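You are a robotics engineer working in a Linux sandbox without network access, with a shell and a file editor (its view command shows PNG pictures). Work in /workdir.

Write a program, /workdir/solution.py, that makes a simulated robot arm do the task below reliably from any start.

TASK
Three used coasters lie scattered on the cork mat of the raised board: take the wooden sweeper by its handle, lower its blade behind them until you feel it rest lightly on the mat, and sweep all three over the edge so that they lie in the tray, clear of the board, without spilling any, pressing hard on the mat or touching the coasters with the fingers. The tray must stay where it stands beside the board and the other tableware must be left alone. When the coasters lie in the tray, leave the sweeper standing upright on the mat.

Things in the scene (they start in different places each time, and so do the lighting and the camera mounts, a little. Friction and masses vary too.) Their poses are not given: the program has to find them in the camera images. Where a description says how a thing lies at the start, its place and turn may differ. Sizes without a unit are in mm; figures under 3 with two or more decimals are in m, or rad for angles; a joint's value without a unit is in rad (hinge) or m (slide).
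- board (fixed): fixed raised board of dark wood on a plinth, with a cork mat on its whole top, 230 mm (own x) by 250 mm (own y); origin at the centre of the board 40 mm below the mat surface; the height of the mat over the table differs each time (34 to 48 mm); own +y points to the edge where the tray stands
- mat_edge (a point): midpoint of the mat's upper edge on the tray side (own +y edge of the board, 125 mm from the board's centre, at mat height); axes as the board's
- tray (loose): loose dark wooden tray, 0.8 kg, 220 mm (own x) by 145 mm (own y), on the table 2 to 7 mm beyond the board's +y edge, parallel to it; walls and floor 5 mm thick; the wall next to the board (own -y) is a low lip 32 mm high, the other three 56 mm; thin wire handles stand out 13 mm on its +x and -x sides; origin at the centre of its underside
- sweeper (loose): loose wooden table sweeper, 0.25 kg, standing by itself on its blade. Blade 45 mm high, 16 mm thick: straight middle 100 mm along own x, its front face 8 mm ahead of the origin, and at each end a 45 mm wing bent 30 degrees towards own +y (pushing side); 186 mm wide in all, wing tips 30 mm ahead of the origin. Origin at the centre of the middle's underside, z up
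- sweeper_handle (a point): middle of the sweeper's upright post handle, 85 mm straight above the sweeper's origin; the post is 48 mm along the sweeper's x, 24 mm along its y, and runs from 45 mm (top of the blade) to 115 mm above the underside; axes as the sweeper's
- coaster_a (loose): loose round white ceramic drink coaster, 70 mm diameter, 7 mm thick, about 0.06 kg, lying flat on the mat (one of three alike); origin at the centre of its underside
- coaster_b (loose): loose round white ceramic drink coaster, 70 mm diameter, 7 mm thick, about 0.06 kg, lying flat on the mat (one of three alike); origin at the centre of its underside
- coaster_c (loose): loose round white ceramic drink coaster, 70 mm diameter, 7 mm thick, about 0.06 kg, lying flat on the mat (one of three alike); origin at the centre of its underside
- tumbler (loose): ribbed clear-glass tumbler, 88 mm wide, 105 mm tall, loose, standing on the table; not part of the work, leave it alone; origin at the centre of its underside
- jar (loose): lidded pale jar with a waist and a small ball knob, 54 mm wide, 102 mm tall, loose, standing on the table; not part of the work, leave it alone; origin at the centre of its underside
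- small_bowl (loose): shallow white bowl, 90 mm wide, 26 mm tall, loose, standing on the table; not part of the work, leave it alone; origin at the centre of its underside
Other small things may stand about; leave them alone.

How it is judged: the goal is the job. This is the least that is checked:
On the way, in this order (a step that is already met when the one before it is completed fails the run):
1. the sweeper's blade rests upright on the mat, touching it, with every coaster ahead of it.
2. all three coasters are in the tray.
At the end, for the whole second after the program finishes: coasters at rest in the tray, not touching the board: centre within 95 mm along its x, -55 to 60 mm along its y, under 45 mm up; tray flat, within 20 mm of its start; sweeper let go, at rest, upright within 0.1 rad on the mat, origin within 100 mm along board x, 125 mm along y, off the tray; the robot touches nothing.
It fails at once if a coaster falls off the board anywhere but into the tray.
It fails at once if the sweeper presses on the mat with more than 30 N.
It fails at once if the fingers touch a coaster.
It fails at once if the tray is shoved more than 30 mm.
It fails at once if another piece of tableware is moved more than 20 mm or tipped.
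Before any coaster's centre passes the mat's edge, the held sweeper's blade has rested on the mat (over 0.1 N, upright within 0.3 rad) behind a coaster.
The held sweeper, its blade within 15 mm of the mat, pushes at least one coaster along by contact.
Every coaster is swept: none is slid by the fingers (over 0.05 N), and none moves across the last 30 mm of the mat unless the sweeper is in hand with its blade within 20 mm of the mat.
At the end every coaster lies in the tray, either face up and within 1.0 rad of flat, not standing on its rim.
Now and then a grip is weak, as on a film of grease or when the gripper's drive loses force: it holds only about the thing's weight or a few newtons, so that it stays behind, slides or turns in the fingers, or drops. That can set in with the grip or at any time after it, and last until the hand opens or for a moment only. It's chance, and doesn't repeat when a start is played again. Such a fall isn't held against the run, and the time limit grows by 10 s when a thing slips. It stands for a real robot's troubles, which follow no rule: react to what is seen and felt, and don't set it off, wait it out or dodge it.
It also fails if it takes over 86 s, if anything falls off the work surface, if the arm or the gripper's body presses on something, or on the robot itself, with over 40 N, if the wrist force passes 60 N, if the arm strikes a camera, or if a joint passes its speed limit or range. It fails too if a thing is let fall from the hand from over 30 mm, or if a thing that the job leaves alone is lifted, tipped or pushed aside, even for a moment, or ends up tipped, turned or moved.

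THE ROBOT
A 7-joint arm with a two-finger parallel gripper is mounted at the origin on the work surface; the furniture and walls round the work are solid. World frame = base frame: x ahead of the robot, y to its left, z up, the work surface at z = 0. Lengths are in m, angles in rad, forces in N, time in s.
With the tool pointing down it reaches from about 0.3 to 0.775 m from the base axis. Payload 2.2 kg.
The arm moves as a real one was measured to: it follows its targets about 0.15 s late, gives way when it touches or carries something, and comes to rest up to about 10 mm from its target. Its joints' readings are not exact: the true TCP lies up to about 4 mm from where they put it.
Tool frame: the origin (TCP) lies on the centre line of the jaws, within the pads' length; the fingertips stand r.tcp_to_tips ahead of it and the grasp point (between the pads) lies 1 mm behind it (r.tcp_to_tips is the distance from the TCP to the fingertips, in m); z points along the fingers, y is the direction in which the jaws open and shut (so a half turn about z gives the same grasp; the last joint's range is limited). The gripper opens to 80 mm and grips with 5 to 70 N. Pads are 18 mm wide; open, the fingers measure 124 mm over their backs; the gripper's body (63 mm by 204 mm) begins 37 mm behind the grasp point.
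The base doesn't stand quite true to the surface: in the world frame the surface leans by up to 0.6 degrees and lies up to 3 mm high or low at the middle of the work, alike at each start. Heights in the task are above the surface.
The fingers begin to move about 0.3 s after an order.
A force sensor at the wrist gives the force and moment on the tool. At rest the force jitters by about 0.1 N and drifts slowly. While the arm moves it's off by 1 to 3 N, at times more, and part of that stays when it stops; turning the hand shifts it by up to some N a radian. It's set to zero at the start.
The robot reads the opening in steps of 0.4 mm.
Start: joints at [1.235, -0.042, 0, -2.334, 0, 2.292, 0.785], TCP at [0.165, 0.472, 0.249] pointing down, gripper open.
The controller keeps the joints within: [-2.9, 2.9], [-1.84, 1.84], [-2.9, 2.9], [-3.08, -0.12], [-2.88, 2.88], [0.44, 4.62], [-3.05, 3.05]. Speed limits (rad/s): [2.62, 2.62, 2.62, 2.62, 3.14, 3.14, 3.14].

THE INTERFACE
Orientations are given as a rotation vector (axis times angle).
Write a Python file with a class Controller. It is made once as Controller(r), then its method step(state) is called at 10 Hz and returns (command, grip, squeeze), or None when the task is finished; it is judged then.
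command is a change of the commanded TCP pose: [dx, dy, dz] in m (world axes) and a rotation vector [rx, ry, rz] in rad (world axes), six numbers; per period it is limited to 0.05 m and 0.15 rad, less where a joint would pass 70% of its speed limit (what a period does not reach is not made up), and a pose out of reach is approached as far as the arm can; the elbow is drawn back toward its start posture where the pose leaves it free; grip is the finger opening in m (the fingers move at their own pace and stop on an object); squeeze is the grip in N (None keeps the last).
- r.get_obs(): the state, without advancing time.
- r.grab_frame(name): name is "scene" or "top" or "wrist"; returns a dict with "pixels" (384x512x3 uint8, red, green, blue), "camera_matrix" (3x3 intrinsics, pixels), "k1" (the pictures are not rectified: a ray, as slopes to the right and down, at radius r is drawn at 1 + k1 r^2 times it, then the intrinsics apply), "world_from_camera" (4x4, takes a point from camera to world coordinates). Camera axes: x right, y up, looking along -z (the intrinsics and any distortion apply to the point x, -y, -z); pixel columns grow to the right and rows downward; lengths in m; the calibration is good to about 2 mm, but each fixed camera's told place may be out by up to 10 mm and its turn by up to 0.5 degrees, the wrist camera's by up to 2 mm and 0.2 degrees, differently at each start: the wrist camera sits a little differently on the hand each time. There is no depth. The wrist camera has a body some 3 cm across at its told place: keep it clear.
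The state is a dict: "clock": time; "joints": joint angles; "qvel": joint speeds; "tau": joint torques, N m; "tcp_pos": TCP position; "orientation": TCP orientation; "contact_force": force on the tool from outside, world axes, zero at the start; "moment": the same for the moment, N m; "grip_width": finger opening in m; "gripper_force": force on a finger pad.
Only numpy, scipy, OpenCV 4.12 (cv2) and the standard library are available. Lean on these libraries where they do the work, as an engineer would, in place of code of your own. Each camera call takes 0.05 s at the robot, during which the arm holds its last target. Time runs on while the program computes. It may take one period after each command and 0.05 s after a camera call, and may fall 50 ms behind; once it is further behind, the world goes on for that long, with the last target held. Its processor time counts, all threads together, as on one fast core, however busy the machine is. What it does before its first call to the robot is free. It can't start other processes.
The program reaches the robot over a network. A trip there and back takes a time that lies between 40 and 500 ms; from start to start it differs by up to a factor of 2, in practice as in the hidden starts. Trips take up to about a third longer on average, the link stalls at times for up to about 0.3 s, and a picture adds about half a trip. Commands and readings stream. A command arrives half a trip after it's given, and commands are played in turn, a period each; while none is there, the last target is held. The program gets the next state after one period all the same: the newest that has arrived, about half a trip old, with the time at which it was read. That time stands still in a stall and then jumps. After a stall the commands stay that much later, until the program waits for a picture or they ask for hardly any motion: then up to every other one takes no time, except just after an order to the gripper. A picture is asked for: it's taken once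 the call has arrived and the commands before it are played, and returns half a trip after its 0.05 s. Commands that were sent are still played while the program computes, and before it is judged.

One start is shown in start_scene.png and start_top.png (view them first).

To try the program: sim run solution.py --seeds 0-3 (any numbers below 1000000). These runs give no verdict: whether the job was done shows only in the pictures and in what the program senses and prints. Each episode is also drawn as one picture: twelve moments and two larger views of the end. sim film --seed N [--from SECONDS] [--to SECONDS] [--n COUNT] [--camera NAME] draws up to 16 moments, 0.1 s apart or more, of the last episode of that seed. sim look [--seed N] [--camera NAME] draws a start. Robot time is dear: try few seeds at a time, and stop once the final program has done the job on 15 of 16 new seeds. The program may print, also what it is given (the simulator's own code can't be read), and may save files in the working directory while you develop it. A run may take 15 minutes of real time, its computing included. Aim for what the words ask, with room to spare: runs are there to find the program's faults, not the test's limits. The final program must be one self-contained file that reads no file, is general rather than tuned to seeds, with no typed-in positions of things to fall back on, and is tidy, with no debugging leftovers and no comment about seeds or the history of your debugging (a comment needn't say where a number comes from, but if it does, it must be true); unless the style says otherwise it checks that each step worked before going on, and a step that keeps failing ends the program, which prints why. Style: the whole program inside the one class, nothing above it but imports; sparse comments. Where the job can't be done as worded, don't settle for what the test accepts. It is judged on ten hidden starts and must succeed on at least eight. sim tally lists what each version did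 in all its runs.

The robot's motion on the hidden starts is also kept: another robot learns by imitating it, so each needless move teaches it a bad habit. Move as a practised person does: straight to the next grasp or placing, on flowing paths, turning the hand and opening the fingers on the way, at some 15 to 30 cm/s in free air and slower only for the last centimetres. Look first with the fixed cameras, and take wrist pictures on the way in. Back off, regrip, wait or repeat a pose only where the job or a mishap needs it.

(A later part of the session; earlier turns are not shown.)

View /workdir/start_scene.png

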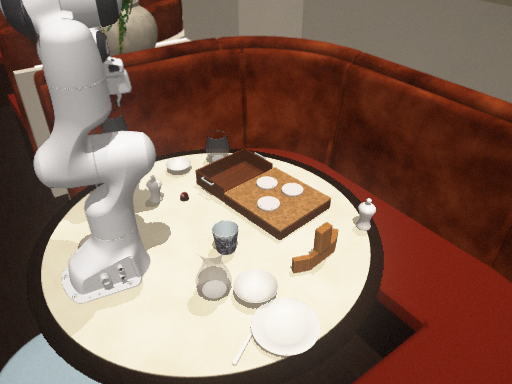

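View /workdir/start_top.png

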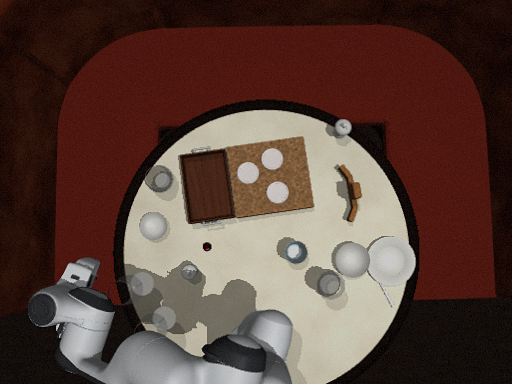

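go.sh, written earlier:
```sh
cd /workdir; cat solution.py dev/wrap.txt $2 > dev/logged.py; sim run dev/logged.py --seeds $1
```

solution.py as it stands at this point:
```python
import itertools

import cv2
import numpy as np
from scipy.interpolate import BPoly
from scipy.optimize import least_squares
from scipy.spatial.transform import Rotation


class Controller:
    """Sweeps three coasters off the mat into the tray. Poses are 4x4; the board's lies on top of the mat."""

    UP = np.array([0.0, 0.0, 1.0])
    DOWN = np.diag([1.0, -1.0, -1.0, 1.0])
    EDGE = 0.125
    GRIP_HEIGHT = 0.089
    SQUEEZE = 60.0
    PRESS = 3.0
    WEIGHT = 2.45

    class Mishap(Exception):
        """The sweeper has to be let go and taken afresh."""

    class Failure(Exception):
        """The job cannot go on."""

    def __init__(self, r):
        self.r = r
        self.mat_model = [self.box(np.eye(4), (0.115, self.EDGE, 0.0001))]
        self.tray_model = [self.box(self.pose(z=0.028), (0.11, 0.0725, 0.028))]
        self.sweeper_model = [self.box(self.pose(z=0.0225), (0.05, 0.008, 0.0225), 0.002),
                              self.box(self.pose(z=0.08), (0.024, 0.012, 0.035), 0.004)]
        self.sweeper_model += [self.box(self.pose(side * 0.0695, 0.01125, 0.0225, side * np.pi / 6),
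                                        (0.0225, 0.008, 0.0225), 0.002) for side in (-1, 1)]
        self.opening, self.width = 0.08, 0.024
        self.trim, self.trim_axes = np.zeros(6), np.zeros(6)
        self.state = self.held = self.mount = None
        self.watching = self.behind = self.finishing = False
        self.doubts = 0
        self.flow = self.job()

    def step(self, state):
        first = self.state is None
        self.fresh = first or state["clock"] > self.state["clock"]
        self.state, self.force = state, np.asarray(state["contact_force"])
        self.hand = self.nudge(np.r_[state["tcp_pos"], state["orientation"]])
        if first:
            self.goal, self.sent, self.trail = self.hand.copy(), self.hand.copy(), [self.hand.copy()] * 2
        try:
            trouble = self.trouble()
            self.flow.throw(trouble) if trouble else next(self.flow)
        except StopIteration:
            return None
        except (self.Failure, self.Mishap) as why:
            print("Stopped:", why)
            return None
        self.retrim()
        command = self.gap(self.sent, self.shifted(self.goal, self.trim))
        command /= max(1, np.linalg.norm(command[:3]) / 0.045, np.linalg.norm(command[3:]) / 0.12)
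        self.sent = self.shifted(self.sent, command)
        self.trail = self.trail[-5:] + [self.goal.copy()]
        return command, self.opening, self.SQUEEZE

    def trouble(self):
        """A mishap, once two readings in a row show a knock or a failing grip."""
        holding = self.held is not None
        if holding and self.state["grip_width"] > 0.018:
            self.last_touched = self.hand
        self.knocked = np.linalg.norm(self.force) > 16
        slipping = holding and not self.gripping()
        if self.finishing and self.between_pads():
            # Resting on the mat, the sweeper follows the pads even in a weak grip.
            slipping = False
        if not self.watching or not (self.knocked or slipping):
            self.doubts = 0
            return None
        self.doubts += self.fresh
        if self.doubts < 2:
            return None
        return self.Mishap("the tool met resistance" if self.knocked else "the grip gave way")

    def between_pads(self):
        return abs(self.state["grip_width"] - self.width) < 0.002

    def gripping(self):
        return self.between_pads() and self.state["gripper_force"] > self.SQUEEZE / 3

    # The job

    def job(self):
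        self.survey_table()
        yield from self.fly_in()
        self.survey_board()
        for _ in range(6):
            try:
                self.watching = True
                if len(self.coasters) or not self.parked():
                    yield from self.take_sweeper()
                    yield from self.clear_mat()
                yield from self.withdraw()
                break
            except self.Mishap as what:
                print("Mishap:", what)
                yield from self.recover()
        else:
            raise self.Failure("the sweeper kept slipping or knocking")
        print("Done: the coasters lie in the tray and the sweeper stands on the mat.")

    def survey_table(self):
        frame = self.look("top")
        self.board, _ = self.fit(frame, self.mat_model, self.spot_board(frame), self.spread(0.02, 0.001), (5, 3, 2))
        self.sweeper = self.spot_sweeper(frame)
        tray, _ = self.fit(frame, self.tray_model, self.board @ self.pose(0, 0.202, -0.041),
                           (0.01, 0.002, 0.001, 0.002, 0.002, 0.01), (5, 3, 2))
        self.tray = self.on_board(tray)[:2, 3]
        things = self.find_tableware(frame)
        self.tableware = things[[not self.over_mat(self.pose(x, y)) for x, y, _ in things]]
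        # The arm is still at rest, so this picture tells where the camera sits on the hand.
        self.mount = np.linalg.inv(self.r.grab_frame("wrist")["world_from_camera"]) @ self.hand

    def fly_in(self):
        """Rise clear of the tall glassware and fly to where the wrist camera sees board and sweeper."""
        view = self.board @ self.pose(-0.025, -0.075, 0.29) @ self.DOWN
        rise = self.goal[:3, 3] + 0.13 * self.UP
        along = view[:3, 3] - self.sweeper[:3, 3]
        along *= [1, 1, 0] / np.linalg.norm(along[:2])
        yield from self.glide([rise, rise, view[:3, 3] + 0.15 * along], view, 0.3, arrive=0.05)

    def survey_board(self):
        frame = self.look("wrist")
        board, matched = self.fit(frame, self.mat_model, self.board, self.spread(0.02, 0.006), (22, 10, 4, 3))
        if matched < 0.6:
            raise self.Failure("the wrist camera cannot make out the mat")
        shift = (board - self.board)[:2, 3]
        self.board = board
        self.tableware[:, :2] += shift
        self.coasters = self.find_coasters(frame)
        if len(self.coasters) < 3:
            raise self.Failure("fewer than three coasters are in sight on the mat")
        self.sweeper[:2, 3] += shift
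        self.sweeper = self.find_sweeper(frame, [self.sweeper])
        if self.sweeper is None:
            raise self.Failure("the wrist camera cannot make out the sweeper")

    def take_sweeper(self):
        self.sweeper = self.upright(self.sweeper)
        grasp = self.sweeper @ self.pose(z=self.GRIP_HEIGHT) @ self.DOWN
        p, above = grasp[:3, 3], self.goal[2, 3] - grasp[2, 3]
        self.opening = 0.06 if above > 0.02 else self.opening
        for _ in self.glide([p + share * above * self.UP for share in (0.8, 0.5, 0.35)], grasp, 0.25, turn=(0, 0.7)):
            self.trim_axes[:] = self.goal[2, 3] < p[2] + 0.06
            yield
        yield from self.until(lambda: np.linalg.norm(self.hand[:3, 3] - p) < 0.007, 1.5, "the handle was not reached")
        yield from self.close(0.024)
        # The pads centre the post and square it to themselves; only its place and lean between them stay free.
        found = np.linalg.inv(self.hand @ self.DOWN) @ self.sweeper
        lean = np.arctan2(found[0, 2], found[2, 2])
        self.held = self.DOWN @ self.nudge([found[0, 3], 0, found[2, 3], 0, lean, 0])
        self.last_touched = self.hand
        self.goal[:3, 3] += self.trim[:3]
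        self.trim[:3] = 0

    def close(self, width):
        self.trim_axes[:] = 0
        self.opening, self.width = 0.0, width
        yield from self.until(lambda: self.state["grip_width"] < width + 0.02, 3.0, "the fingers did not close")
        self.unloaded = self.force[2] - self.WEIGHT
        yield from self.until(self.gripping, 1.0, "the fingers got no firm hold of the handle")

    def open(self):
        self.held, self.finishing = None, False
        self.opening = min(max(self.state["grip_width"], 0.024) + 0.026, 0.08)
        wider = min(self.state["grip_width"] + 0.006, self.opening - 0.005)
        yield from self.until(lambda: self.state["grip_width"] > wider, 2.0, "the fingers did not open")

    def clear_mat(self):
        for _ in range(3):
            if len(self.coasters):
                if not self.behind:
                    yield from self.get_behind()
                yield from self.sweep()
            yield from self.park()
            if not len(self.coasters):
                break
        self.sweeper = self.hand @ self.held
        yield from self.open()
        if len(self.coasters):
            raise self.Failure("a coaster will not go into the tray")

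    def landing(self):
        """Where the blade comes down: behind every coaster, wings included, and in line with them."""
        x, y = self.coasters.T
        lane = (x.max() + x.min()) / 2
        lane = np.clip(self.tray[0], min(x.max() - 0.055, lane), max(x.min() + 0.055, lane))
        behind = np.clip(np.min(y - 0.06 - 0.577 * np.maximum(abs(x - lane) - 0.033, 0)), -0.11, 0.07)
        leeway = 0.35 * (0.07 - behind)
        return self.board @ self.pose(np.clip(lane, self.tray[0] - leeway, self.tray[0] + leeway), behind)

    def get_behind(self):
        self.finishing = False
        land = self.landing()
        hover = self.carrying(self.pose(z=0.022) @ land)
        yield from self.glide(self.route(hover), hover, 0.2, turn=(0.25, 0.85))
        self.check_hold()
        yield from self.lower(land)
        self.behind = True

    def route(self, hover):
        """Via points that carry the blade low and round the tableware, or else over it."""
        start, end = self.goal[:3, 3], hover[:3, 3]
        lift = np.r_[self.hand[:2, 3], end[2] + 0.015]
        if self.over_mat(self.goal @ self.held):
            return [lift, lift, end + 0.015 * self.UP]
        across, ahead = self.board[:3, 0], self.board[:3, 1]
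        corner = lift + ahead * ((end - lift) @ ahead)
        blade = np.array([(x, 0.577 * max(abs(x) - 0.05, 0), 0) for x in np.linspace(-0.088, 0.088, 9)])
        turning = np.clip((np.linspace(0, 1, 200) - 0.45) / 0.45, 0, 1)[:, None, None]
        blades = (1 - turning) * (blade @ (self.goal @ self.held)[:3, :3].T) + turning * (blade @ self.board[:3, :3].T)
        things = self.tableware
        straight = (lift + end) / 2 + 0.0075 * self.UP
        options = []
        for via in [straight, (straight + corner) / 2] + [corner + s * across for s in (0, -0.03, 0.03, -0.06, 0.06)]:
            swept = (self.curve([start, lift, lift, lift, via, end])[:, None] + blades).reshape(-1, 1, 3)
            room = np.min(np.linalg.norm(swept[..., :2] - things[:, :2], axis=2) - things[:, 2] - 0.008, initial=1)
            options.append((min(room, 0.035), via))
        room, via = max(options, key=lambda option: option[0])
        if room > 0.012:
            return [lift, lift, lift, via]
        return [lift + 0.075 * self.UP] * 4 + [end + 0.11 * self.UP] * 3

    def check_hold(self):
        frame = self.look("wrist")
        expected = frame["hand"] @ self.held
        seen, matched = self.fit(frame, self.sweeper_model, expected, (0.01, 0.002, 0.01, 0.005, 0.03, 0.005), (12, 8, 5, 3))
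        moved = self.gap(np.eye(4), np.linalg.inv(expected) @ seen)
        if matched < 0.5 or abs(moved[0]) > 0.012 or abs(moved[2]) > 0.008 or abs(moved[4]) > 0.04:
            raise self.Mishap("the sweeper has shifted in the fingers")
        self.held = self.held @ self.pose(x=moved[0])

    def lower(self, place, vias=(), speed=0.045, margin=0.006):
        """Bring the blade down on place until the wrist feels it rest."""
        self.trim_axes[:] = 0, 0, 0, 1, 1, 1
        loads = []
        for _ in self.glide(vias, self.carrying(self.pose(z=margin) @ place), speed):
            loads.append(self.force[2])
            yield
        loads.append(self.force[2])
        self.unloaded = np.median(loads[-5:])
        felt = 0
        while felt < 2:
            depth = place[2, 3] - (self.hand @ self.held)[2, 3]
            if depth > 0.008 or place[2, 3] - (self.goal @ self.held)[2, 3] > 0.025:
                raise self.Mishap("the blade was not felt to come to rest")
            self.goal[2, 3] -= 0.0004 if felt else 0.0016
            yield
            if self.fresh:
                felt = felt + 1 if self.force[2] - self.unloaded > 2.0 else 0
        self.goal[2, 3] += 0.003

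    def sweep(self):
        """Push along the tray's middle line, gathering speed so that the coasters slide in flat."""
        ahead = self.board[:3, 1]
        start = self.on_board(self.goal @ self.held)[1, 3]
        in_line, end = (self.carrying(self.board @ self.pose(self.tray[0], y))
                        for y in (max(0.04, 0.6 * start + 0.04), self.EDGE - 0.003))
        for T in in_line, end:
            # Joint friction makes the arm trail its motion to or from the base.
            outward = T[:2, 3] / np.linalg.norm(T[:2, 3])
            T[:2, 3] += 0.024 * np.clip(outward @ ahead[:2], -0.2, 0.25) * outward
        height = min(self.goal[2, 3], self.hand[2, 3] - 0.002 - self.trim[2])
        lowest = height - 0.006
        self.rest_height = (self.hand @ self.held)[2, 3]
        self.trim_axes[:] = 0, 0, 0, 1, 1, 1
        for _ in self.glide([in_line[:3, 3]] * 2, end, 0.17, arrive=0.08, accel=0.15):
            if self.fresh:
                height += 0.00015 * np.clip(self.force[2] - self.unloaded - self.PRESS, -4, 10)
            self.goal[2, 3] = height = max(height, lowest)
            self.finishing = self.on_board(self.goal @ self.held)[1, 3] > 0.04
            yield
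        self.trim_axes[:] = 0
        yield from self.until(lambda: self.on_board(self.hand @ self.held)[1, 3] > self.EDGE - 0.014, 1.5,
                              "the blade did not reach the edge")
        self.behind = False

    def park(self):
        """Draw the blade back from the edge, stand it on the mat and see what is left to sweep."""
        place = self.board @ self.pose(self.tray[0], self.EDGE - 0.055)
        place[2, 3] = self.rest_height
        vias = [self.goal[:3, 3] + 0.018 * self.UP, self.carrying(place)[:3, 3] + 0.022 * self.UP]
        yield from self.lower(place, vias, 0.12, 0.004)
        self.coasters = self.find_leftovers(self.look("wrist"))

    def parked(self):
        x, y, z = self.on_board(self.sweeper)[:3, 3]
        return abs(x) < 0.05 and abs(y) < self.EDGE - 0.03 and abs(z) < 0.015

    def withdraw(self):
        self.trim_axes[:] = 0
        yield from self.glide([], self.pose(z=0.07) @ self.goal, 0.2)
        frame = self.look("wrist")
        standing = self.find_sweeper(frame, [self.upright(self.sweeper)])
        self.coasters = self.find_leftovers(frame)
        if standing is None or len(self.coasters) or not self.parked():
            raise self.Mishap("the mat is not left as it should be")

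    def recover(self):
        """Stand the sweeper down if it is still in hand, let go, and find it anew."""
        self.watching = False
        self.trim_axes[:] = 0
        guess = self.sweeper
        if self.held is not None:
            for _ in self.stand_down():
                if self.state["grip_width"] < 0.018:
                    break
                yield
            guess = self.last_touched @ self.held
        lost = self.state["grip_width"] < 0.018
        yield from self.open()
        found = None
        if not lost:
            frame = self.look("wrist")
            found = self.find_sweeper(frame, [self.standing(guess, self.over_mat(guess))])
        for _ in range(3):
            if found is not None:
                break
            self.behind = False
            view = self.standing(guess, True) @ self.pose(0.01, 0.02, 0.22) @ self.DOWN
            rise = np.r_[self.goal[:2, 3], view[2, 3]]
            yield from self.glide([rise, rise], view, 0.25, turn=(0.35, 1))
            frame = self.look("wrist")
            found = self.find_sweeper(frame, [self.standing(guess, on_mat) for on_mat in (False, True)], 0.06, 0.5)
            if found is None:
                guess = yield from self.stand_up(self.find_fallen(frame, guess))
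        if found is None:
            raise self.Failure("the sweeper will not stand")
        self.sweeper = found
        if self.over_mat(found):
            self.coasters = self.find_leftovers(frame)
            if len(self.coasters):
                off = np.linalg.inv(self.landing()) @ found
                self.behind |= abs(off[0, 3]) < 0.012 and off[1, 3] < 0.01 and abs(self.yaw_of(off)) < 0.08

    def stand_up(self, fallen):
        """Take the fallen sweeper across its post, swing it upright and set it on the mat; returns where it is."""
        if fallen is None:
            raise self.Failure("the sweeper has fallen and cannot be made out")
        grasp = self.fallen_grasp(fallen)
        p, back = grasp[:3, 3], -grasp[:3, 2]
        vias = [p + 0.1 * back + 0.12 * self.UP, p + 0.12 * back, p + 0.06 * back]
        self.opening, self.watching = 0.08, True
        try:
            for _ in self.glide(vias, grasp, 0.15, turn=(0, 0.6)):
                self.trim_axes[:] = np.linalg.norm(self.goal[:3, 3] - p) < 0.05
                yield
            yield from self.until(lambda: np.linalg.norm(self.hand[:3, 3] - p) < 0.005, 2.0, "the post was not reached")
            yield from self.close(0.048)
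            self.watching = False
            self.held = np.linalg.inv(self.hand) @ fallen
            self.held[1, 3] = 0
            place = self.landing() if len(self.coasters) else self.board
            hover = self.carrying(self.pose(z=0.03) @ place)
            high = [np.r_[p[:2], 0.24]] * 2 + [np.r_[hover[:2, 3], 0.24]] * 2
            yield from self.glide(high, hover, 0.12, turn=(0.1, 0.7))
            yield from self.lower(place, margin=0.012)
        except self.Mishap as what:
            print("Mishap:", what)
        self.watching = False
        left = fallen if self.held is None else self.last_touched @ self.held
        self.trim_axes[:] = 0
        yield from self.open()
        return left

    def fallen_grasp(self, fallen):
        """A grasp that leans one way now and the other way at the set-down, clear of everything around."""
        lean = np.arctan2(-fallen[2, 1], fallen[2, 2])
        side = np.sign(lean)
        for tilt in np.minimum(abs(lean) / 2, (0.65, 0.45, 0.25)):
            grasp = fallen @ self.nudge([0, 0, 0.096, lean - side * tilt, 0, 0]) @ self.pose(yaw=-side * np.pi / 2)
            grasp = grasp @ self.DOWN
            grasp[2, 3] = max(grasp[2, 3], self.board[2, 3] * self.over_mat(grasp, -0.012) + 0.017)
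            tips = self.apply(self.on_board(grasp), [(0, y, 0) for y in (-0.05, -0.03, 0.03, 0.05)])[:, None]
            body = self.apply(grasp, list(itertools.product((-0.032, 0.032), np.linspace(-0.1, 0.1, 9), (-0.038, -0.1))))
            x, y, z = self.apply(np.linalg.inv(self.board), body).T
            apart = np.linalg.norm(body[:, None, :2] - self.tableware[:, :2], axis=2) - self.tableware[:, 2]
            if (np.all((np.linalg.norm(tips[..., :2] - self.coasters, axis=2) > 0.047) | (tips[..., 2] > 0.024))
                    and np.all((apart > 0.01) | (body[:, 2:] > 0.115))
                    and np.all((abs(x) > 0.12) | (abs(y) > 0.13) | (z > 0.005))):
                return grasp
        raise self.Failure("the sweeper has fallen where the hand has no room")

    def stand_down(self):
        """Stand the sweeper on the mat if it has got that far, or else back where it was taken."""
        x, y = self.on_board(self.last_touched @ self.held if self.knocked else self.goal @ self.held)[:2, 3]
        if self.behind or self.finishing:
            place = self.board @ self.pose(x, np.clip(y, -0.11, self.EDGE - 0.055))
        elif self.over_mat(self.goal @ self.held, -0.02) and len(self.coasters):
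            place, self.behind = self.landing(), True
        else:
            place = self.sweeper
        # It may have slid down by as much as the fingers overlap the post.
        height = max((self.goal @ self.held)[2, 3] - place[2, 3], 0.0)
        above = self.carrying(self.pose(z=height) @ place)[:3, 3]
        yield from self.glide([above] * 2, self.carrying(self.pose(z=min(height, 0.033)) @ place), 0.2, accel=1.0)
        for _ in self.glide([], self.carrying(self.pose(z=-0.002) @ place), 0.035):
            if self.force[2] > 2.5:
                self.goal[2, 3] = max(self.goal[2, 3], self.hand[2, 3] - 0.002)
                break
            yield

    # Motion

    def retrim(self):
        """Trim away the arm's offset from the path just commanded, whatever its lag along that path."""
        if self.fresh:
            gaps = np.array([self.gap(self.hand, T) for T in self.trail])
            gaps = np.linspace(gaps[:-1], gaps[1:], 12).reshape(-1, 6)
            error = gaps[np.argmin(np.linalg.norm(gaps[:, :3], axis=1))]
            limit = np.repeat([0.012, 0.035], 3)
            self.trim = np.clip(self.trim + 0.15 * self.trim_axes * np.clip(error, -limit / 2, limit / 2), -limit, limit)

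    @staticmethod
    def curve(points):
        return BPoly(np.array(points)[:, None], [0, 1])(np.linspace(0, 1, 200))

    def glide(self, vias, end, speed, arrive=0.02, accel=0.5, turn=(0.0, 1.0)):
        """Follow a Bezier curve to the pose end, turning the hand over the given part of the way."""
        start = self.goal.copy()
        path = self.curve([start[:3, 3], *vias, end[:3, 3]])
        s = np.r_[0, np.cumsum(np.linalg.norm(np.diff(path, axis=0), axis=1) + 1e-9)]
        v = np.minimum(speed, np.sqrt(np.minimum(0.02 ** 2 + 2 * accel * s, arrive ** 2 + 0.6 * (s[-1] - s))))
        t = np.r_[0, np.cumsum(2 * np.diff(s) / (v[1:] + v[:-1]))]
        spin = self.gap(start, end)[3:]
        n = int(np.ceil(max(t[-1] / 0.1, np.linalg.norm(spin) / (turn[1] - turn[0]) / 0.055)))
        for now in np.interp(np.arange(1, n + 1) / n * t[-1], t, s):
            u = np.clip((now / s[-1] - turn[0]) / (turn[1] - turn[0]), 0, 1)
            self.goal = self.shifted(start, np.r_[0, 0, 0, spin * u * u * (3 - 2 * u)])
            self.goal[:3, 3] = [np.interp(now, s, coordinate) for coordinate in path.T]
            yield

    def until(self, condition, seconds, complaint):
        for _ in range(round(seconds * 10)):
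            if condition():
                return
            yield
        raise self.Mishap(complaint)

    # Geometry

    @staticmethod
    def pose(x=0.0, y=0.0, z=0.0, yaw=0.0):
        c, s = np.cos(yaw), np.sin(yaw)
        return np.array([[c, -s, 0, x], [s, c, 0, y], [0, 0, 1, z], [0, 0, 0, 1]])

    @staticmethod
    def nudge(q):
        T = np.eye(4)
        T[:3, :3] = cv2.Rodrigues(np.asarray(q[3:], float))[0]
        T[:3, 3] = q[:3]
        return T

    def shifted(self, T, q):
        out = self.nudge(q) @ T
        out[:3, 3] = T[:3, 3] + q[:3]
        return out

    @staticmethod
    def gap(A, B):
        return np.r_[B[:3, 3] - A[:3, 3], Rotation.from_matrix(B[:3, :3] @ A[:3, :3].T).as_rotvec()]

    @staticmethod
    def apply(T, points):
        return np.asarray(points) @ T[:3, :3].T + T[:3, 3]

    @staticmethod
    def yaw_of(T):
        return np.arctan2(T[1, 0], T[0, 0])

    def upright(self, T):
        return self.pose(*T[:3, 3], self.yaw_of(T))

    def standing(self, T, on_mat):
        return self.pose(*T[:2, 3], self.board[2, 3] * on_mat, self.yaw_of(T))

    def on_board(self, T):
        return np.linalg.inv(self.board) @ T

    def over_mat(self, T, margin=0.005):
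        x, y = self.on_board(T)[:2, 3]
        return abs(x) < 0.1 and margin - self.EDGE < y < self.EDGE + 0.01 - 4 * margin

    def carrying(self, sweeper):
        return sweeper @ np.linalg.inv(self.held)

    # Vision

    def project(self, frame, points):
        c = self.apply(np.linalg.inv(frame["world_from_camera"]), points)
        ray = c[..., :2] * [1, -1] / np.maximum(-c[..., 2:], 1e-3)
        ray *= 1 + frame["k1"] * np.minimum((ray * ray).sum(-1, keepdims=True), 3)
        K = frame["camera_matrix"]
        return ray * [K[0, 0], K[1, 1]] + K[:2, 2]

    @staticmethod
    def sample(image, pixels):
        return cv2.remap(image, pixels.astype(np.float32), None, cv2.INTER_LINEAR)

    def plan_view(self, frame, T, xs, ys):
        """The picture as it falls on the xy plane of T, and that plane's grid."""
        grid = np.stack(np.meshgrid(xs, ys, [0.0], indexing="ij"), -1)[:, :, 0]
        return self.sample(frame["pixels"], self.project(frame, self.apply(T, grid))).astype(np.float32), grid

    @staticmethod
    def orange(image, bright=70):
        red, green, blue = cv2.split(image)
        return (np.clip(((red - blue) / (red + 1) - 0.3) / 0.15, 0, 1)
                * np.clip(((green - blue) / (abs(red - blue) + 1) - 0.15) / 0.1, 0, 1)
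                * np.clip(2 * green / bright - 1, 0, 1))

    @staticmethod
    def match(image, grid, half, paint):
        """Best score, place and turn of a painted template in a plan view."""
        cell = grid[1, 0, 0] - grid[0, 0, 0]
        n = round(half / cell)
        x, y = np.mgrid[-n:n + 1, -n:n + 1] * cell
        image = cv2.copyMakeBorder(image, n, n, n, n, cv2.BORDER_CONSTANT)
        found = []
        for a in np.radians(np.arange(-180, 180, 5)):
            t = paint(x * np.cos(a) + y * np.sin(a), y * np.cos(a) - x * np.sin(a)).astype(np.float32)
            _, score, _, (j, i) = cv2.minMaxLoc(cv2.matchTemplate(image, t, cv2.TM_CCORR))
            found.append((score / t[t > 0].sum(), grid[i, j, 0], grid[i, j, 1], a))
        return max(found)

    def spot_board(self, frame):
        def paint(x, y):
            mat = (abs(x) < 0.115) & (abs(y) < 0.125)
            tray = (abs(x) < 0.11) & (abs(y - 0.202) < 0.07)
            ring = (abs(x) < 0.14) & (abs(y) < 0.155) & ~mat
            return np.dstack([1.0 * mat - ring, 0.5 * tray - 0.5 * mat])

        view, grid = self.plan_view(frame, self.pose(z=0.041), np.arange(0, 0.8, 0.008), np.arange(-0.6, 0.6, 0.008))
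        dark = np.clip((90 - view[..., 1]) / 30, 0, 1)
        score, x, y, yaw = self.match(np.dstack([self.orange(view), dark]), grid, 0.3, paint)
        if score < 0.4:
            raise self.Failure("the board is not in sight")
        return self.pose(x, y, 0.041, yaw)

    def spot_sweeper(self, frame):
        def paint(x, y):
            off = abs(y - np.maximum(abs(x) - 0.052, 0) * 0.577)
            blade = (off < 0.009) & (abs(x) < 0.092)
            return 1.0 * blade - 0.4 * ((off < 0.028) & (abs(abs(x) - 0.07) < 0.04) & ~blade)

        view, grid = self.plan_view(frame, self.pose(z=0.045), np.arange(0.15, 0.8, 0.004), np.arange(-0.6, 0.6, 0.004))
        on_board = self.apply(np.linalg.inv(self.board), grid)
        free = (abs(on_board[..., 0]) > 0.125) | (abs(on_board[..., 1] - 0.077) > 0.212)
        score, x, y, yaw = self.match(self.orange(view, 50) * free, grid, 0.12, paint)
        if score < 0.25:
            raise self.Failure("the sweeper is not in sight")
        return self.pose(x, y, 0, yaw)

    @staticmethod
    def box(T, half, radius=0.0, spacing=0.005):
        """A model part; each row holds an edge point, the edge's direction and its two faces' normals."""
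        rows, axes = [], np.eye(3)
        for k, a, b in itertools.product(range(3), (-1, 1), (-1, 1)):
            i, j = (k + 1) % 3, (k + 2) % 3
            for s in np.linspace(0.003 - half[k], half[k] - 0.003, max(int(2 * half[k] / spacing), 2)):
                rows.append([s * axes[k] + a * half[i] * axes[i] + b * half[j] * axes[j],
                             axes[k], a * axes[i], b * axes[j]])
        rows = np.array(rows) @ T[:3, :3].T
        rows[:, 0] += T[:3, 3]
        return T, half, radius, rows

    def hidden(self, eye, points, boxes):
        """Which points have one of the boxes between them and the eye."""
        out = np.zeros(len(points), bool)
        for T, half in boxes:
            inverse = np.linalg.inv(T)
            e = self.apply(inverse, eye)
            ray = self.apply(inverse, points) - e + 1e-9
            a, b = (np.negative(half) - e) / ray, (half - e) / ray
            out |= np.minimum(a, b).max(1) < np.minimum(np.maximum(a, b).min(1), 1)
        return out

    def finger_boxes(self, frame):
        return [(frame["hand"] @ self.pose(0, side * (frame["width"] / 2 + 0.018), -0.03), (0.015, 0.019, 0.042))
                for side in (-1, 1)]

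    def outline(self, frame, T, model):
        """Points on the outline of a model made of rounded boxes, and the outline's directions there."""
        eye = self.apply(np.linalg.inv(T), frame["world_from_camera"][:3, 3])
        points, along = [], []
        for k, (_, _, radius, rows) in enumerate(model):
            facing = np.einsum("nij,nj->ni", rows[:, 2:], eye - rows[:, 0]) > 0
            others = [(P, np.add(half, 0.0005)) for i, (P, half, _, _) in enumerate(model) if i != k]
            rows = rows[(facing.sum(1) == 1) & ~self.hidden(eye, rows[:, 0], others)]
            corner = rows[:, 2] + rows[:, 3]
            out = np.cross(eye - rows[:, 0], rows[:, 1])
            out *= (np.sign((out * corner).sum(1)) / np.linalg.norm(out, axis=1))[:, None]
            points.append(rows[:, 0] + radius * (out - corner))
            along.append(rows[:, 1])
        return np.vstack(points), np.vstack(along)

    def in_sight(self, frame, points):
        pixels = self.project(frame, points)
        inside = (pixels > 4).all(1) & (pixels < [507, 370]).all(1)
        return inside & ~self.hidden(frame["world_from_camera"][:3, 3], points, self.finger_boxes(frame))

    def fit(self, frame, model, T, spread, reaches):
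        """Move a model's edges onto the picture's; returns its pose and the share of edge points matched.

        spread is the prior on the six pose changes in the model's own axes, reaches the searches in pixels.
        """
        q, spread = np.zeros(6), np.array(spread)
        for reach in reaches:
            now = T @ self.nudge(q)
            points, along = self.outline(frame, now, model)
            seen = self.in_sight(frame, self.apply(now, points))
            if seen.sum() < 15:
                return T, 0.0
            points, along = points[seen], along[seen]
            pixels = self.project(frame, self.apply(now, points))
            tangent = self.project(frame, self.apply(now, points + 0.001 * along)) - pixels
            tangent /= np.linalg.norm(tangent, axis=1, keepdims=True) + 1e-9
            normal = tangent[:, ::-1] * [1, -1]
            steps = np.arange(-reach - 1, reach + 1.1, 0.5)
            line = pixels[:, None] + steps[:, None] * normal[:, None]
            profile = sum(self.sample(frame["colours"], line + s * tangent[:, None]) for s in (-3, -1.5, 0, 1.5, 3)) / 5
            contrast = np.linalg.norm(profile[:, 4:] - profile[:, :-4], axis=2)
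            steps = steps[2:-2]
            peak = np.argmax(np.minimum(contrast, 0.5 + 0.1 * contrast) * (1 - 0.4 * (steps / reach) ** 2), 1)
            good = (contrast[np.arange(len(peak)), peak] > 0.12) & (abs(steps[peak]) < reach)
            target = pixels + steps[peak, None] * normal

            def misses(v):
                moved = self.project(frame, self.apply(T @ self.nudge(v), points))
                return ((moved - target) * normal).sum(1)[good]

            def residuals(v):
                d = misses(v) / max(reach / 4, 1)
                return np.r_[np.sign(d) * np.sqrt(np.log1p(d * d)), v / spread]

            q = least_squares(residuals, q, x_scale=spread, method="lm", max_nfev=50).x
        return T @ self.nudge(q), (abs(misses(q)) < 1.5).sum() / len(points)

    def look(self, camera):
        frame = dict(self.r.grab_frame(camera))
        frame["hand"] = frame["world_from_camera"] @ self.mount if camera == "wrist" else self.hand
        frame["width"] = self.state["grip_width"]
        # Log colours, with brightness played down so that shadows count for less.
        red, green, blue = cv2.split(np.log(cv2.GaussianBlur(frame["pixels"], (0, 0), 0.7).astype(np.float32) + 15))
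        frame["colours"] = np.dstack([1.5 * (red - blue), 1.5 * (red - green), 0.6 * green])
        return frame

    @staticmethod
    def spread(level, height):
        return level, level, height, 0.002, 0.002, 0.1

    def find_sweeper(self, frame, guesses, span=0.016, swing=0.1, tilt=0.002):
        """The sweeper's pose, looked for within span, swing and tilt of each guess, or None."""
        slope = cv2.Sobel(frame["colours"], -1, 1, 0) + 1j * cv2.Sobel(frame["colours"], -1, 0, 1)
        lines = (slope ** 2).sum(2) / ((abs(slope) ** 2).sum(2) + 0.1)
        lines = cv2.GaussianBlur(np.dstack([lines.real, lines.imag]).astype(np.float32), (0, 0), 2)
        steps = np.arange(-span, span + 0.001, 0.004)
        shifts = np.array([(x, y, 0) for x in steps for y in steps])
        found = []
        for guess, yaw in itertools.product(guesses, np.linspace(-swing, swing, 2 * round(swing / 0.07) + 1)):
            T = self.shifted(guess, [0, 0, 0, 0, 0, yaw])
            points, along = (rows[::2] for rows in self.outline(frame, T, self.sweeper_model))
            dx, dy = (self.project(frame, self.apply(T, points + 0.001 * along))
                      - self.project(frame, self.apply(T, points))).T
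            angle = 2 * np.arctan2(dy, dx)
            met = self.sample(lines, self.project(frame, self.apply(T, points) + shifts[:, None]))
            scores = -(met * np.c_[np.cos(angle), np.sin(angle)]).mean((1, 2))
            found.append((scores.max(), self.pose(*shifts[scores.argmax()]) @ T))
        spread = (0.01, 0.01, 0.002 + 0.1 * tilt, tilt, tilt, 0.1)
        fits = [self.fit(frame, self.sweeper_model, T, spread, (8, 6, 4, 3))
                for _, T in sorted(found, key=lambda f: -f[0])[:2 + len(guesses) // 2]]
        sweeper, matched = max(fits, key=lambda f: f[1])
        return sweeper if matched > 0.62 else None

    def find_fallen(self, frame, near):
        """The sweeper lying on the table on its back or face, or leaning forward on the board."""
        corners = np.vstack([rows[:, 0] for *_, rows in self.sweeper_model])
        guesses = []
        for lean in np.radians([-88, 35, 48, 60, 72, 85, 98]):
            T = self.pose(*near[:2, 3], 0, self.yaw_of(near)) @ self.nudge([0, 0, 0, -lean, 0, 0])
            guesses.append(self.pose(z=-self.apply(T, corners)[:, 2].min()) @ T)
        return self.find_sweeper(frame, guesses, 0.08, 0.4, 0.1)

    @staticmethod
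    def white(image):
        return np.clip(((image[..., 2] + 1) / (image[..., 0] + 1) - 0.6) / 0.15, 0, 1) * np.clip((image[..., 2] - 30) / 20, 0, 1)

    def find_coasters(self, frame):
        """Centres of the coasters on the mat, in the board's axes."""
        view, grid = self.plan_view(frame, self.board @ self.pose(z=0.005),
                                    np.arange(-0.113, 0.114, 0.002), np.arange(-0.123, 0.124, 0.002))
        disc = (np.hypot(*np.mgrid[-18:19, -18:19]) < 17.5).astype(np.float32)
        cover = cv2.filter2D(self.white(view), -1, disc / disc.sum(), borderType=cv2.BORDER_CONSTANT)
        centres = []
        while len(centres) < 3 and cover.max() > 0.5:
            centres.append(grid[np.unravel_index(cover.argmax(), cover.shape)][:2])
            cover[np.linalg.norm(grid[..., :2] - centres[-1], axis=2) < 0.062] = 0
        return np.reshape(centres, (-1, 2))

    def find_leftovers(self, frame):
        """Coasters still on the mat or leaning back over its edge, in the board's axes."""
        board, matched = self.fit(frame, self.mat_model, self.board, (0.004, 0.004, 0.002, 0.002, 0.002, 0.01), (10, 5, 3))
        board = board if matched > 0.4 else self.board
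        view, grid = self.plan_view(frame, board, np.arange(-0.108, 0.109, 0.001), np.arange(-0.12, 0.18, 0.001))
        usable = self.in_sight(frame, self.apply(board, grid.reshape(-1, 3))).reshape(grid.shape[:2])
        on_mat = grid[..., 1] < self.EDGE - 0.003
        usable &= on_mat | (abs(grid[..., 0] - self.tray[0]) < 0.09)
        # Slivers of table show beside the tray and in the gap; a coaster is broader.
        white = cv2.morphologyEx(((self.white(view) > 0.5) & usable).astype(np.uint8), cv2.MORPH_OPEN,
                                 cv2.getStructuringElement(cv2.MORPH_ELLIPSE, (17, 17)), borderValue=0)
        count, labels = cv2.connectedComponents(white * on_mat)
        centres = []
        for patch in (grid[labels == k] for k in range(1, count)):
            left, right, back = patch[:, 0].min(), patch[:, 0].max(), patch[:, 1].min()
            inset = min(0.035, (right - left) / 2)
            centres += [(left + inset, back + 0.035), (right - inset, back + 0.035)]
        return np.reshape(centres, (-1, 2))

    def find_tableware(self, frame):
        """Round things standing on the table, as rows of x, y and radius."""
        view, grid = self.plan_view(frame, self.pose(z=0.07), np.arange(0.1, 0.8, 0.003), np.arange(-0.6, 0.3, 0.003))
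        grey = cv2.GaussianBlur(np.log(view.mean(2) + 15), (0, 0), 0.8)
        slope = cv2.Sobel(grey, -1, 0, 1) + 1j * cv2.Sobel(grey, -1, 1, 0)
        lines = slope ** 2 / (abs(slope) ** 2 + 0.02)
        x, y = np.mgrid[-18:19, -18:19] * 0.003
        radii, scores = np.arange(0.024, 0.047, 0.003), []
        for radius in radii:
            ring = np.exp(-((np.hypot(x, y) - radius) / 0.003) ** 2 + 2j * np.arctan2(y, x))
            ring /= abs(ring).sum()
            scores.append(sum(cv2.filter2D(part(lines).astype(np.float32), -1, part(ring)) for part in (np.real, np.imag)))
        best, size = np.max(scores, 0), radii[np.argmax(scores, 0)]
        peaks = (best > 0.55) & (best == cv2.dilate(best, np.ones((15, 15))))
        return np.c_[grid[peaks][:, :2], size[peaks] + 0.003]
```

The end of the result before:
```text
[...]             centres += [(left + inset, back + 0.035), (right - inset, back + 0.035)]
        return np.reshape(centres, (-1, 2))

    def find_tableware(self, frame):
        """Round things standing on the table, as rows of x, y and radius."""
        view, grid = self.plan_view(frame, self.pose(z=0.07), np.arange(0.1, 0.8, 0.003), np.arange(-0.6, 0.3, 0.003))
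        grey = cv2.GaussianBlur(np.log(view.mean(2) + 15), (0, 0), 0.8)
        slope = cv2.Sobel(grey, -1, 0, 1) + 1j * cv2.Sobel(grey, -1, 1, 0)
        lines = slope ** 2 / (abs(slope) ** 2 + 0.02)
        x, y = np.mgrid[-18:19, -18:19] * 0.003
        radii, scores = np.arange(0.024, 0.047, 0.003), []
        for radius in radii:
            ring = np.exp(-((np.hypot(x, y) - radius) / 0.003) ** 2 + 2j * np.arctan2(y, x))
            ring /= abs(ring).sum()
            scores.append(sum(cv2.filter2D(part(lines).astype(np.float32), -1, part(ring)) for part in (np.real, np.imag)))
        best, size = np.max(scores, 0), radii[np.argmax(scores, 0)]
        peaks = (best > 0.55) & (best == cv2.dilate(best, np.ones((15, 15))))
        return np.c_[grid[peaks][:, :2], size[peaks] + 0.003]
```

```bash
cd /workdir; python3 - <<'E'
s=open('solution.py').read()
def rep(a,b):
    global s
    assert s.count(a)==1,a
    s=s.replace(a,b)
rep("self.SQUEEZE / 3","self.SQUEEZE / 2")
rep("        self.survey_board()\n","        yield from self.survey_board()\n")
rep("Done: the coasters lie in the tray and the sweeper stands on the mat.","Done: the coasters are swept over the tray's edge and the sweeper stands on the clear mat.".replace("swept over the tray's edge","swept off towards the tray"))
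rep("        view = self.board @ self.pose(-0.025, -0.075, 0.29) @ self.DOWN\n","        midway = (0.11 + self.on_board(self.sweeper)[1, 3]) / 2\n        view = self.board @ self.pose(-0.025, midway, 0.29) @ self.DOWN\n")
rep("        self.board = board\n        self.tableware","        self.board, self.rest_height = board, board[2, 3]\n        self.tableware")
rep('''        self.sweeper = self.find_sweeper(frame, [self.sweeper])
        if self.sweeper is None:
            raise self.Failure("the wrist camera cannot make out the sweeper")
''','''        found = self.find_sweeper(frame, [self.sweeper])
        if found is None:
            yield from self.recover()
        else:
            self.sweeper = found
''')
rep('''        lift = np.r_[self.hand[:2, 3], end[2] + 0.015]
''','''        # Aim the lift a little inward, as the arm swings out when it rises.
        lift = np.r_[0.992 * self.hand[:2, 3], end[2] + 0.015]
''')
rep("if room > 0.012:","if room > 0.018:")
rep('''        seen, matched = self.fit(frame, self.sweeper_model, expected, (0.01, 0.002, 0.01, 0.005, 0.03, 0.005), (12, 8, 5, 3))
''','''        spread = (0.01, 0.002, 0.01, 0.005, 0.03, 0.005)
        seen, matched = self.fit(frame, self.sweeper_model, expected, spread, (12, 8, 5, 3))
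''')
rep('''        return np.clip(((image[..., 2] + 1) / (image[..., 0] + 1) - 0.6) / 0.15, 0, 1) * np.clip((image[..., 2] - 30) / 20, 0, 1)
''','''        red, _, blue = cv2.split(image)
        return np.clip(((blue + 1) / (red + 1) - 0.65) / 0.15, 0, 1) * np.clip((blue - 30) / 20, 0, 1)
''')
rep('''        board, matched = self.fit(frame, self.mat_model, self.board, (0.004, 0.004, 0.002, 0.002, 0.002, 0.01), (10, 5, 3))
''','''        spread = (0.004, 0.004, 0.002, 0.002, 0.002, 0.01)
        board, matched = self.fit(frame, self.mat_model, self.board, spread, (10, 5, 3))
''')
rep('''            scores.append(sum(cv2.filter2D(part(lines).astype(np.float32), -1, part(ring)) for part in (np.real, np.imag)))
''','''            scores.append(sum(cv2.filter2D(part(lines).astype(np.float32), -1, part(ring))
                              for part in (np.real, np.imag)))
''')
rep("            self.flow.throw(trouble) if trouble else next(self.flow)\n","            if trouble:\n                self.flow.throw(trouble)\n            else:\n                next(self.flow)\n")
rep('''        view, grid = self.plan_view(frame, self.pose(z=0.045), np.arange(0.15, 0.8, 0.004), np.arange(-0.6, 0.6, 0.004))''','''        view, grid = self.plan_view(frame, self.pose(z=0.045), np.arange(0.2, 0.8, 0.004), np.arange(-0.6, 0.6, 0.004))''')
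rep("Done: the coasters are swept off towards the tray and the sweeper stands on the clear mat.","Done: the mat is swept clear and the sweeper stands on it.")
rep('''            profile = sum(self.sample(frame["colours"], line + s * tangent[:, None]) for s in (-3, -1.5, 0, 1.5, 3)) / 5''','''            profile = np.mean([self.sample(frame["colours"], line + s * tangent[:, None])
                               for s in (-3, -1.5, 0, 1.5, 3)], 0)''')
open('solution.py','w').write(s)
E
awk 'length>120{print FILENAME": "FNR}' solution.py; sed -n '/def recover/,/# Geometry/p' solution.py; bash dev/go.sh 0-1 | grep -v drawn; bash dev/go.sh 44 | grep -v drawn; python3 dev/sum.py 3
```

View /workdir/m.png

```text
solution.py: 390
solution.py: 427
    def recover(self):
        """Stand the sweeper down if it is still in hand, let go, and find it anew."""
        self.watching = False
        self.trim_axes[:] = 0
        guess = self.sweeper
        if self.held is not None:
            for _ in self.stand_down():
                if self.state["grip_width"] < 0.018:
                    break
                yield
            guess = self.last_touched @ self.held
        lost = self.state["grip_width"] < 0.018
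        yield from self.open()
        found = None
        if not lost:
            frame = self.look("wrist")
            found = self.find_sweeper(frame, [self.standing(guess, self.over_mat(guess))])
        for _ in range(3):
            if found is not None:
                break
            self.behind = False
            view = self.standing(guess, True) @ self.pose(0.01, 0.02, 0.22) @ self.DOWN
            rise = np.r_[self.goal[:2, 3], view[2, 3]]
            yield from self.glide([rise, rise], view, 0.25, turn=(0.35, 1))
            frame = self.look("wrist")
            found = self.find_sweeper(frame, [self.standing(guess, on_mat) for on_mat in (False, True)], 0.06, 0.5)
            if found is None:
                guess = yield from self.stand_up(self.find_fallen(frame, guess))
        if found is None:
            raise self.Failure("the sweeper will not stand")
        self.sweeper = found
        if self.over_mat(found):
            self.coasters = self.find_leftovers(frame)
            if len(self.coasters):
                off = np.linalg.inv(self.landing()) @ found
                self.behind |= abs(off[0, 3]) < 0.012 and off[1, 3] < 0.01 and abs(self.yaw_of(off)) < 0.08

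    def stand_up(self, fallen):
        """Take the fallen sweeper across its post, swing it upright and set it on the mat; returns where it is."""
        if fallen is None:
            raise self.Failure("the sweeper has fallen and cannot be made out")
        grasp = self.fallen_grasp(fallen)
        p, back = grasp[:3, 3], -grasp[:3, 2]
        vias = [p + 0.1 * back + 0.12 * self.UP, p + 0.12 * back, p + 0.06 * back]
        self.opening, self.watching = 0.08, True
        try:
            for _ in self.glide(vias, grasp, 0.15, turn=(0, 0.6)):
                self.trim_axes[:] = np.linalg.norm(self.goal[:3, 3] - p) < 0.05
                yield
            yield from self.until(lambda: np.linalg.norm(self.hand[:3, 3] - p) < 0.005, 2.0, "the post was not reached")
            yield from self.close(0.048)
            self.watching = False
            self.held = np.linalg.inv(self.hand) @ fallen
            self.held[1, 3] = 0
            place = self.landing() if len(self.coasters) else self.board
            hover = self.carrying(self.pose(z=0.03) @ place)
            high = [np.r_[p[:2], 0.24]] * 2 + [np.r_[hover[:2, 3], 0.24]] * 2
            yield from self.glide(high, hover, 0.12, turn=(0.1, 0.7))
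            yield from self.lower(place, margin=0.012)
        except self.Mishap as what:
            print("Mishap:", what)
        self.watching = False
        left = fallen if self.held is None else self.last_touched @ self.held
        self.trim_axes[:] = 0
        yield from self.open()
        return left

    def fallen_grasp(self, fallen):
        """A grasp that leans one way now and the other way at the set-down, clear of everything around."""
        lean = np.arctan2(-fallen[2, 1], fallen[2, 2])
        side = np.sign(lean)
        for tilt in np.minimum(abs(lean) / 2, (0.65, 0.45, 0.25)):
            grasp = fallen @ self.nudge([0, 0, 0.096, lean - side * tilt, 0, 0]) @ self.pose(yaw=-side * np.pi / 2)
            grasp = grasp @ self.DOWN
            grasp[2, 3] = max(grasp[2, 3], self.board[2, 3] * self.over_mat(grasp, -0.012) + 0.017)
            tips = self.apply(self.on_board(grasp), [(0, y, 0) for y in (-0.05, -0.03, 0.03, 0.05)])[:, None]
            body = self.apply(grasp, list(itertools.product((-0.032, 0.032), np.linspace(-0.1, 0.1, 9), (-0.038, -0.1))))
            x, y, z = self.apply(np.linalg.inv(self.board), body).T
            apart = np.linalg.norm(body[:, None, :2] - self.tableware[:, :2], axis=2) - self.tableware[:, 2]
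            if (np.all((np.linalg.norm(tips[..., :2] - self.coasters, axis=2) > 0.047) | (tips[..., 2] > 0.024))
                    and np.all((apart > 0.01) | (body[:, 2:] > 0.115))
                    and np.all((abs(x) > 0.12) | (abs(y) > 0.13) | (z > 0.005))):
                return grasp
        raise self.Failure("the sweeper has fallen where the hand has no room")

    def stand_down(self):
        """Stand the sweeper on the mat if it has got that far, or else back where it was taken."""
        x, y = self.on_board(self.last_touched @ self.held if self.knocked else self.goal @ self.held)[:2, 3]
        if self.behind or self.finishing:
            place = self.board @ self.pose(x, np.clip(y, -0.11, self.EDGE - 0.055))
        elif self.over_mat(self.goal @ self.held, -0.02) and len(self.coasters):
            place, self.behind = self.landing(), True
        else:
            place = self.sweeper
        # It may have slid down by as much as the fingers overlap the post.
        height = max((self.goal @ self.held)[2, 3] - place[2, 3], 0.0)
        above = self.carrying(self.pose(z=height) @ place)[:3, 3]
        yield from self.glide([above] * 2, self.carrying(self.pose(z=min(height, 0.033)) @ place), 0.2, accel=1.0)
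        for _ in self.glide([], self.carrying(self.pose(z=-0.002) @ place), 0.035):
            if self.force[2] > 2.5:
                self.goal[2, 3] = max(self.goal[2, 3], self.hand[2, 3] - 0.002)
                break
            yield

    # Motion

    def retrim(self):
        """Trim away the arm's offset from the path just commanded, whatever its lag along that path."""
        if self.fresh:
            gaps = np.array([self.gap(self.hand, T) for T in self.trail])
            gaps = np.linspace(gaps[:-1], gaps[1:], 12).reshape(-1, 6)
            error = gaps[np.argmin(np.linalg.norm(gaps[:, :3], axis=1))]
            limit = np.repeat([0.012, 0.035], 3)
            self.trim = np.clip(self.trim + 0.15 * self.trim_axes * np.clip(error, -limit / 2, limit / 2), -limit, limit)

    @staticmethod
    def curve(points):
        return BPoly(np.array(points)[:, None], [0, 1])(np.linspace(0, 1, 200))

    def glide(self, vias, end, speed, arrive=0.02, accel=0.5, turn=(0.0, 1.0)):
        """Follow a Bezier curve to the pose end, turning the hand over the given part of the way."""
        start = self.goal.copy()
        path = self.curve([start[:3, 3], *vias, end[:3, 3]])
        s = np.r_[0, np.cumsum(np.linalg.norm(np.diff(path, axis=0), axis=1) + 1e-9)]
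        v = np.minimum(speed, np.sqrt(np.minimum(0.02 ** 2 + 2 * accel * s, arrive ** 2 + 0.6 * (s[-1] - s))))
        t = np.r_[0, np.cumsum(2 * np.diff(s) / (v[1:] + v[:-1]))]
        spin = self.gap(start, end)[3:]
        n = int(np.ceil(max(t[-1] / 0.1, np.linalg.norm(spin) / (turn[1] - turn[0]) / 0.055)))
        for now in np.interp(np.arange(1, n + 1) / n * t[-1], t, s):
            u = np.clip((now / s[-1] - turn[0]) / (turn[1] - turn[0]), 0, 1)
            self.goal = self.shifted(start, np.r_[0, 0, 0, spin * u * u * (3 - 2 * u)])
            self.goal[:3, 3] = [np.interp(now, s, coordinate) for coordinate in path.T]
            yield

    def until(self, condition, seconds, complaint):
        for _ in range(round(seconds * 10)):
            if condition():
                return
            yield
        raise self.Mishap(complaint)

    # Geometry
seed 0: ran (17.57 s, 0.39 s of it while the program computed)
  peaks (forces smoothed over 0.04 s; joint_speed as a share of its limit): {'wrist_N': 4.4, 'joint_speed': 0.25}
  printed:
    left []
    left []
    Done: the mat is swept clear and the sweeper stands on it.
    /workdir/data/run17992185381_2841.pkl
seed 1: ran (17.73 s, 0.38 s of it while the program computed)
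  peaks (forces smoothed over 0.04 s; joint_speed as a share of its limit): {'wrist_N': 7.08, 'joint_speed': 0.18}
  printed:
    left []
    left []
    Done: the mat is swept clear and the sweeper stands on it.
    /workdir/data/run17992185377_2844.pkl
2 run
seed 44: ran (17.4 s, 0.36 s of it while the program computed)
  peaks (forces smoothed over 0.04 s; joint_speed as a share of its limit): {'wrist_N': 6.51, 'joint_speed': 0.18}
  printed:
    left []
    left []
    Done: the mat is swept clear and the sweeper stands on it.
    /workdir/data/run17992185592_2879.pkl
1 run
_2844.pkl mat 43 T 16.1 F 2.0 5.2 8.4 dz -0.0 0.4 land [-3.4  2.9] xerr [7. 6. 5. 4. 3. 2.] yaw 13 ymax 126 tray [  5. 203.]
      minfit 0.92 ['0.88', '0.88', '0.93', '0.94', '0.94'] ['route [[479.0, -369.0, 245.0], [602.0, -177.0, 265.0], [602.0, -177.0, 155.0]]']
_2841.pkl mat 40 T 16.0 F -0.2 2.8 5.3 dz -0.1 0.2 land [-4.7  0.5] xerr [ 4.  5.  3. -0.  0.  2.] yaw -6 ymax 126 tray [ -1. 200.]
      minfit 0.92 ['0.94', '0.93', '0.94', '0.96', '0.96'] ['route [[488.0, -339.0, 243.0], [512.0, -142.0, 263.0], [512.0, -142.0, 153.0]]']
_2879.pkl mat 34 T 15.8 F 2.9 5.4 8.7 dz -0.0 0.3 land [-5.2  3.1] xerr [5. 4. 3. 2. 1. 0.] yaw 14 ymax 125 tray [  7. 197.]
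      minfit 0.92 ['0.90', '0.92', '0.89', '0.94', '0.90'] ['route [[488.0, -289.0, 160.0], [528.0, -221.0, 160.0], [569.0, -154.0, 145.0]]']
```

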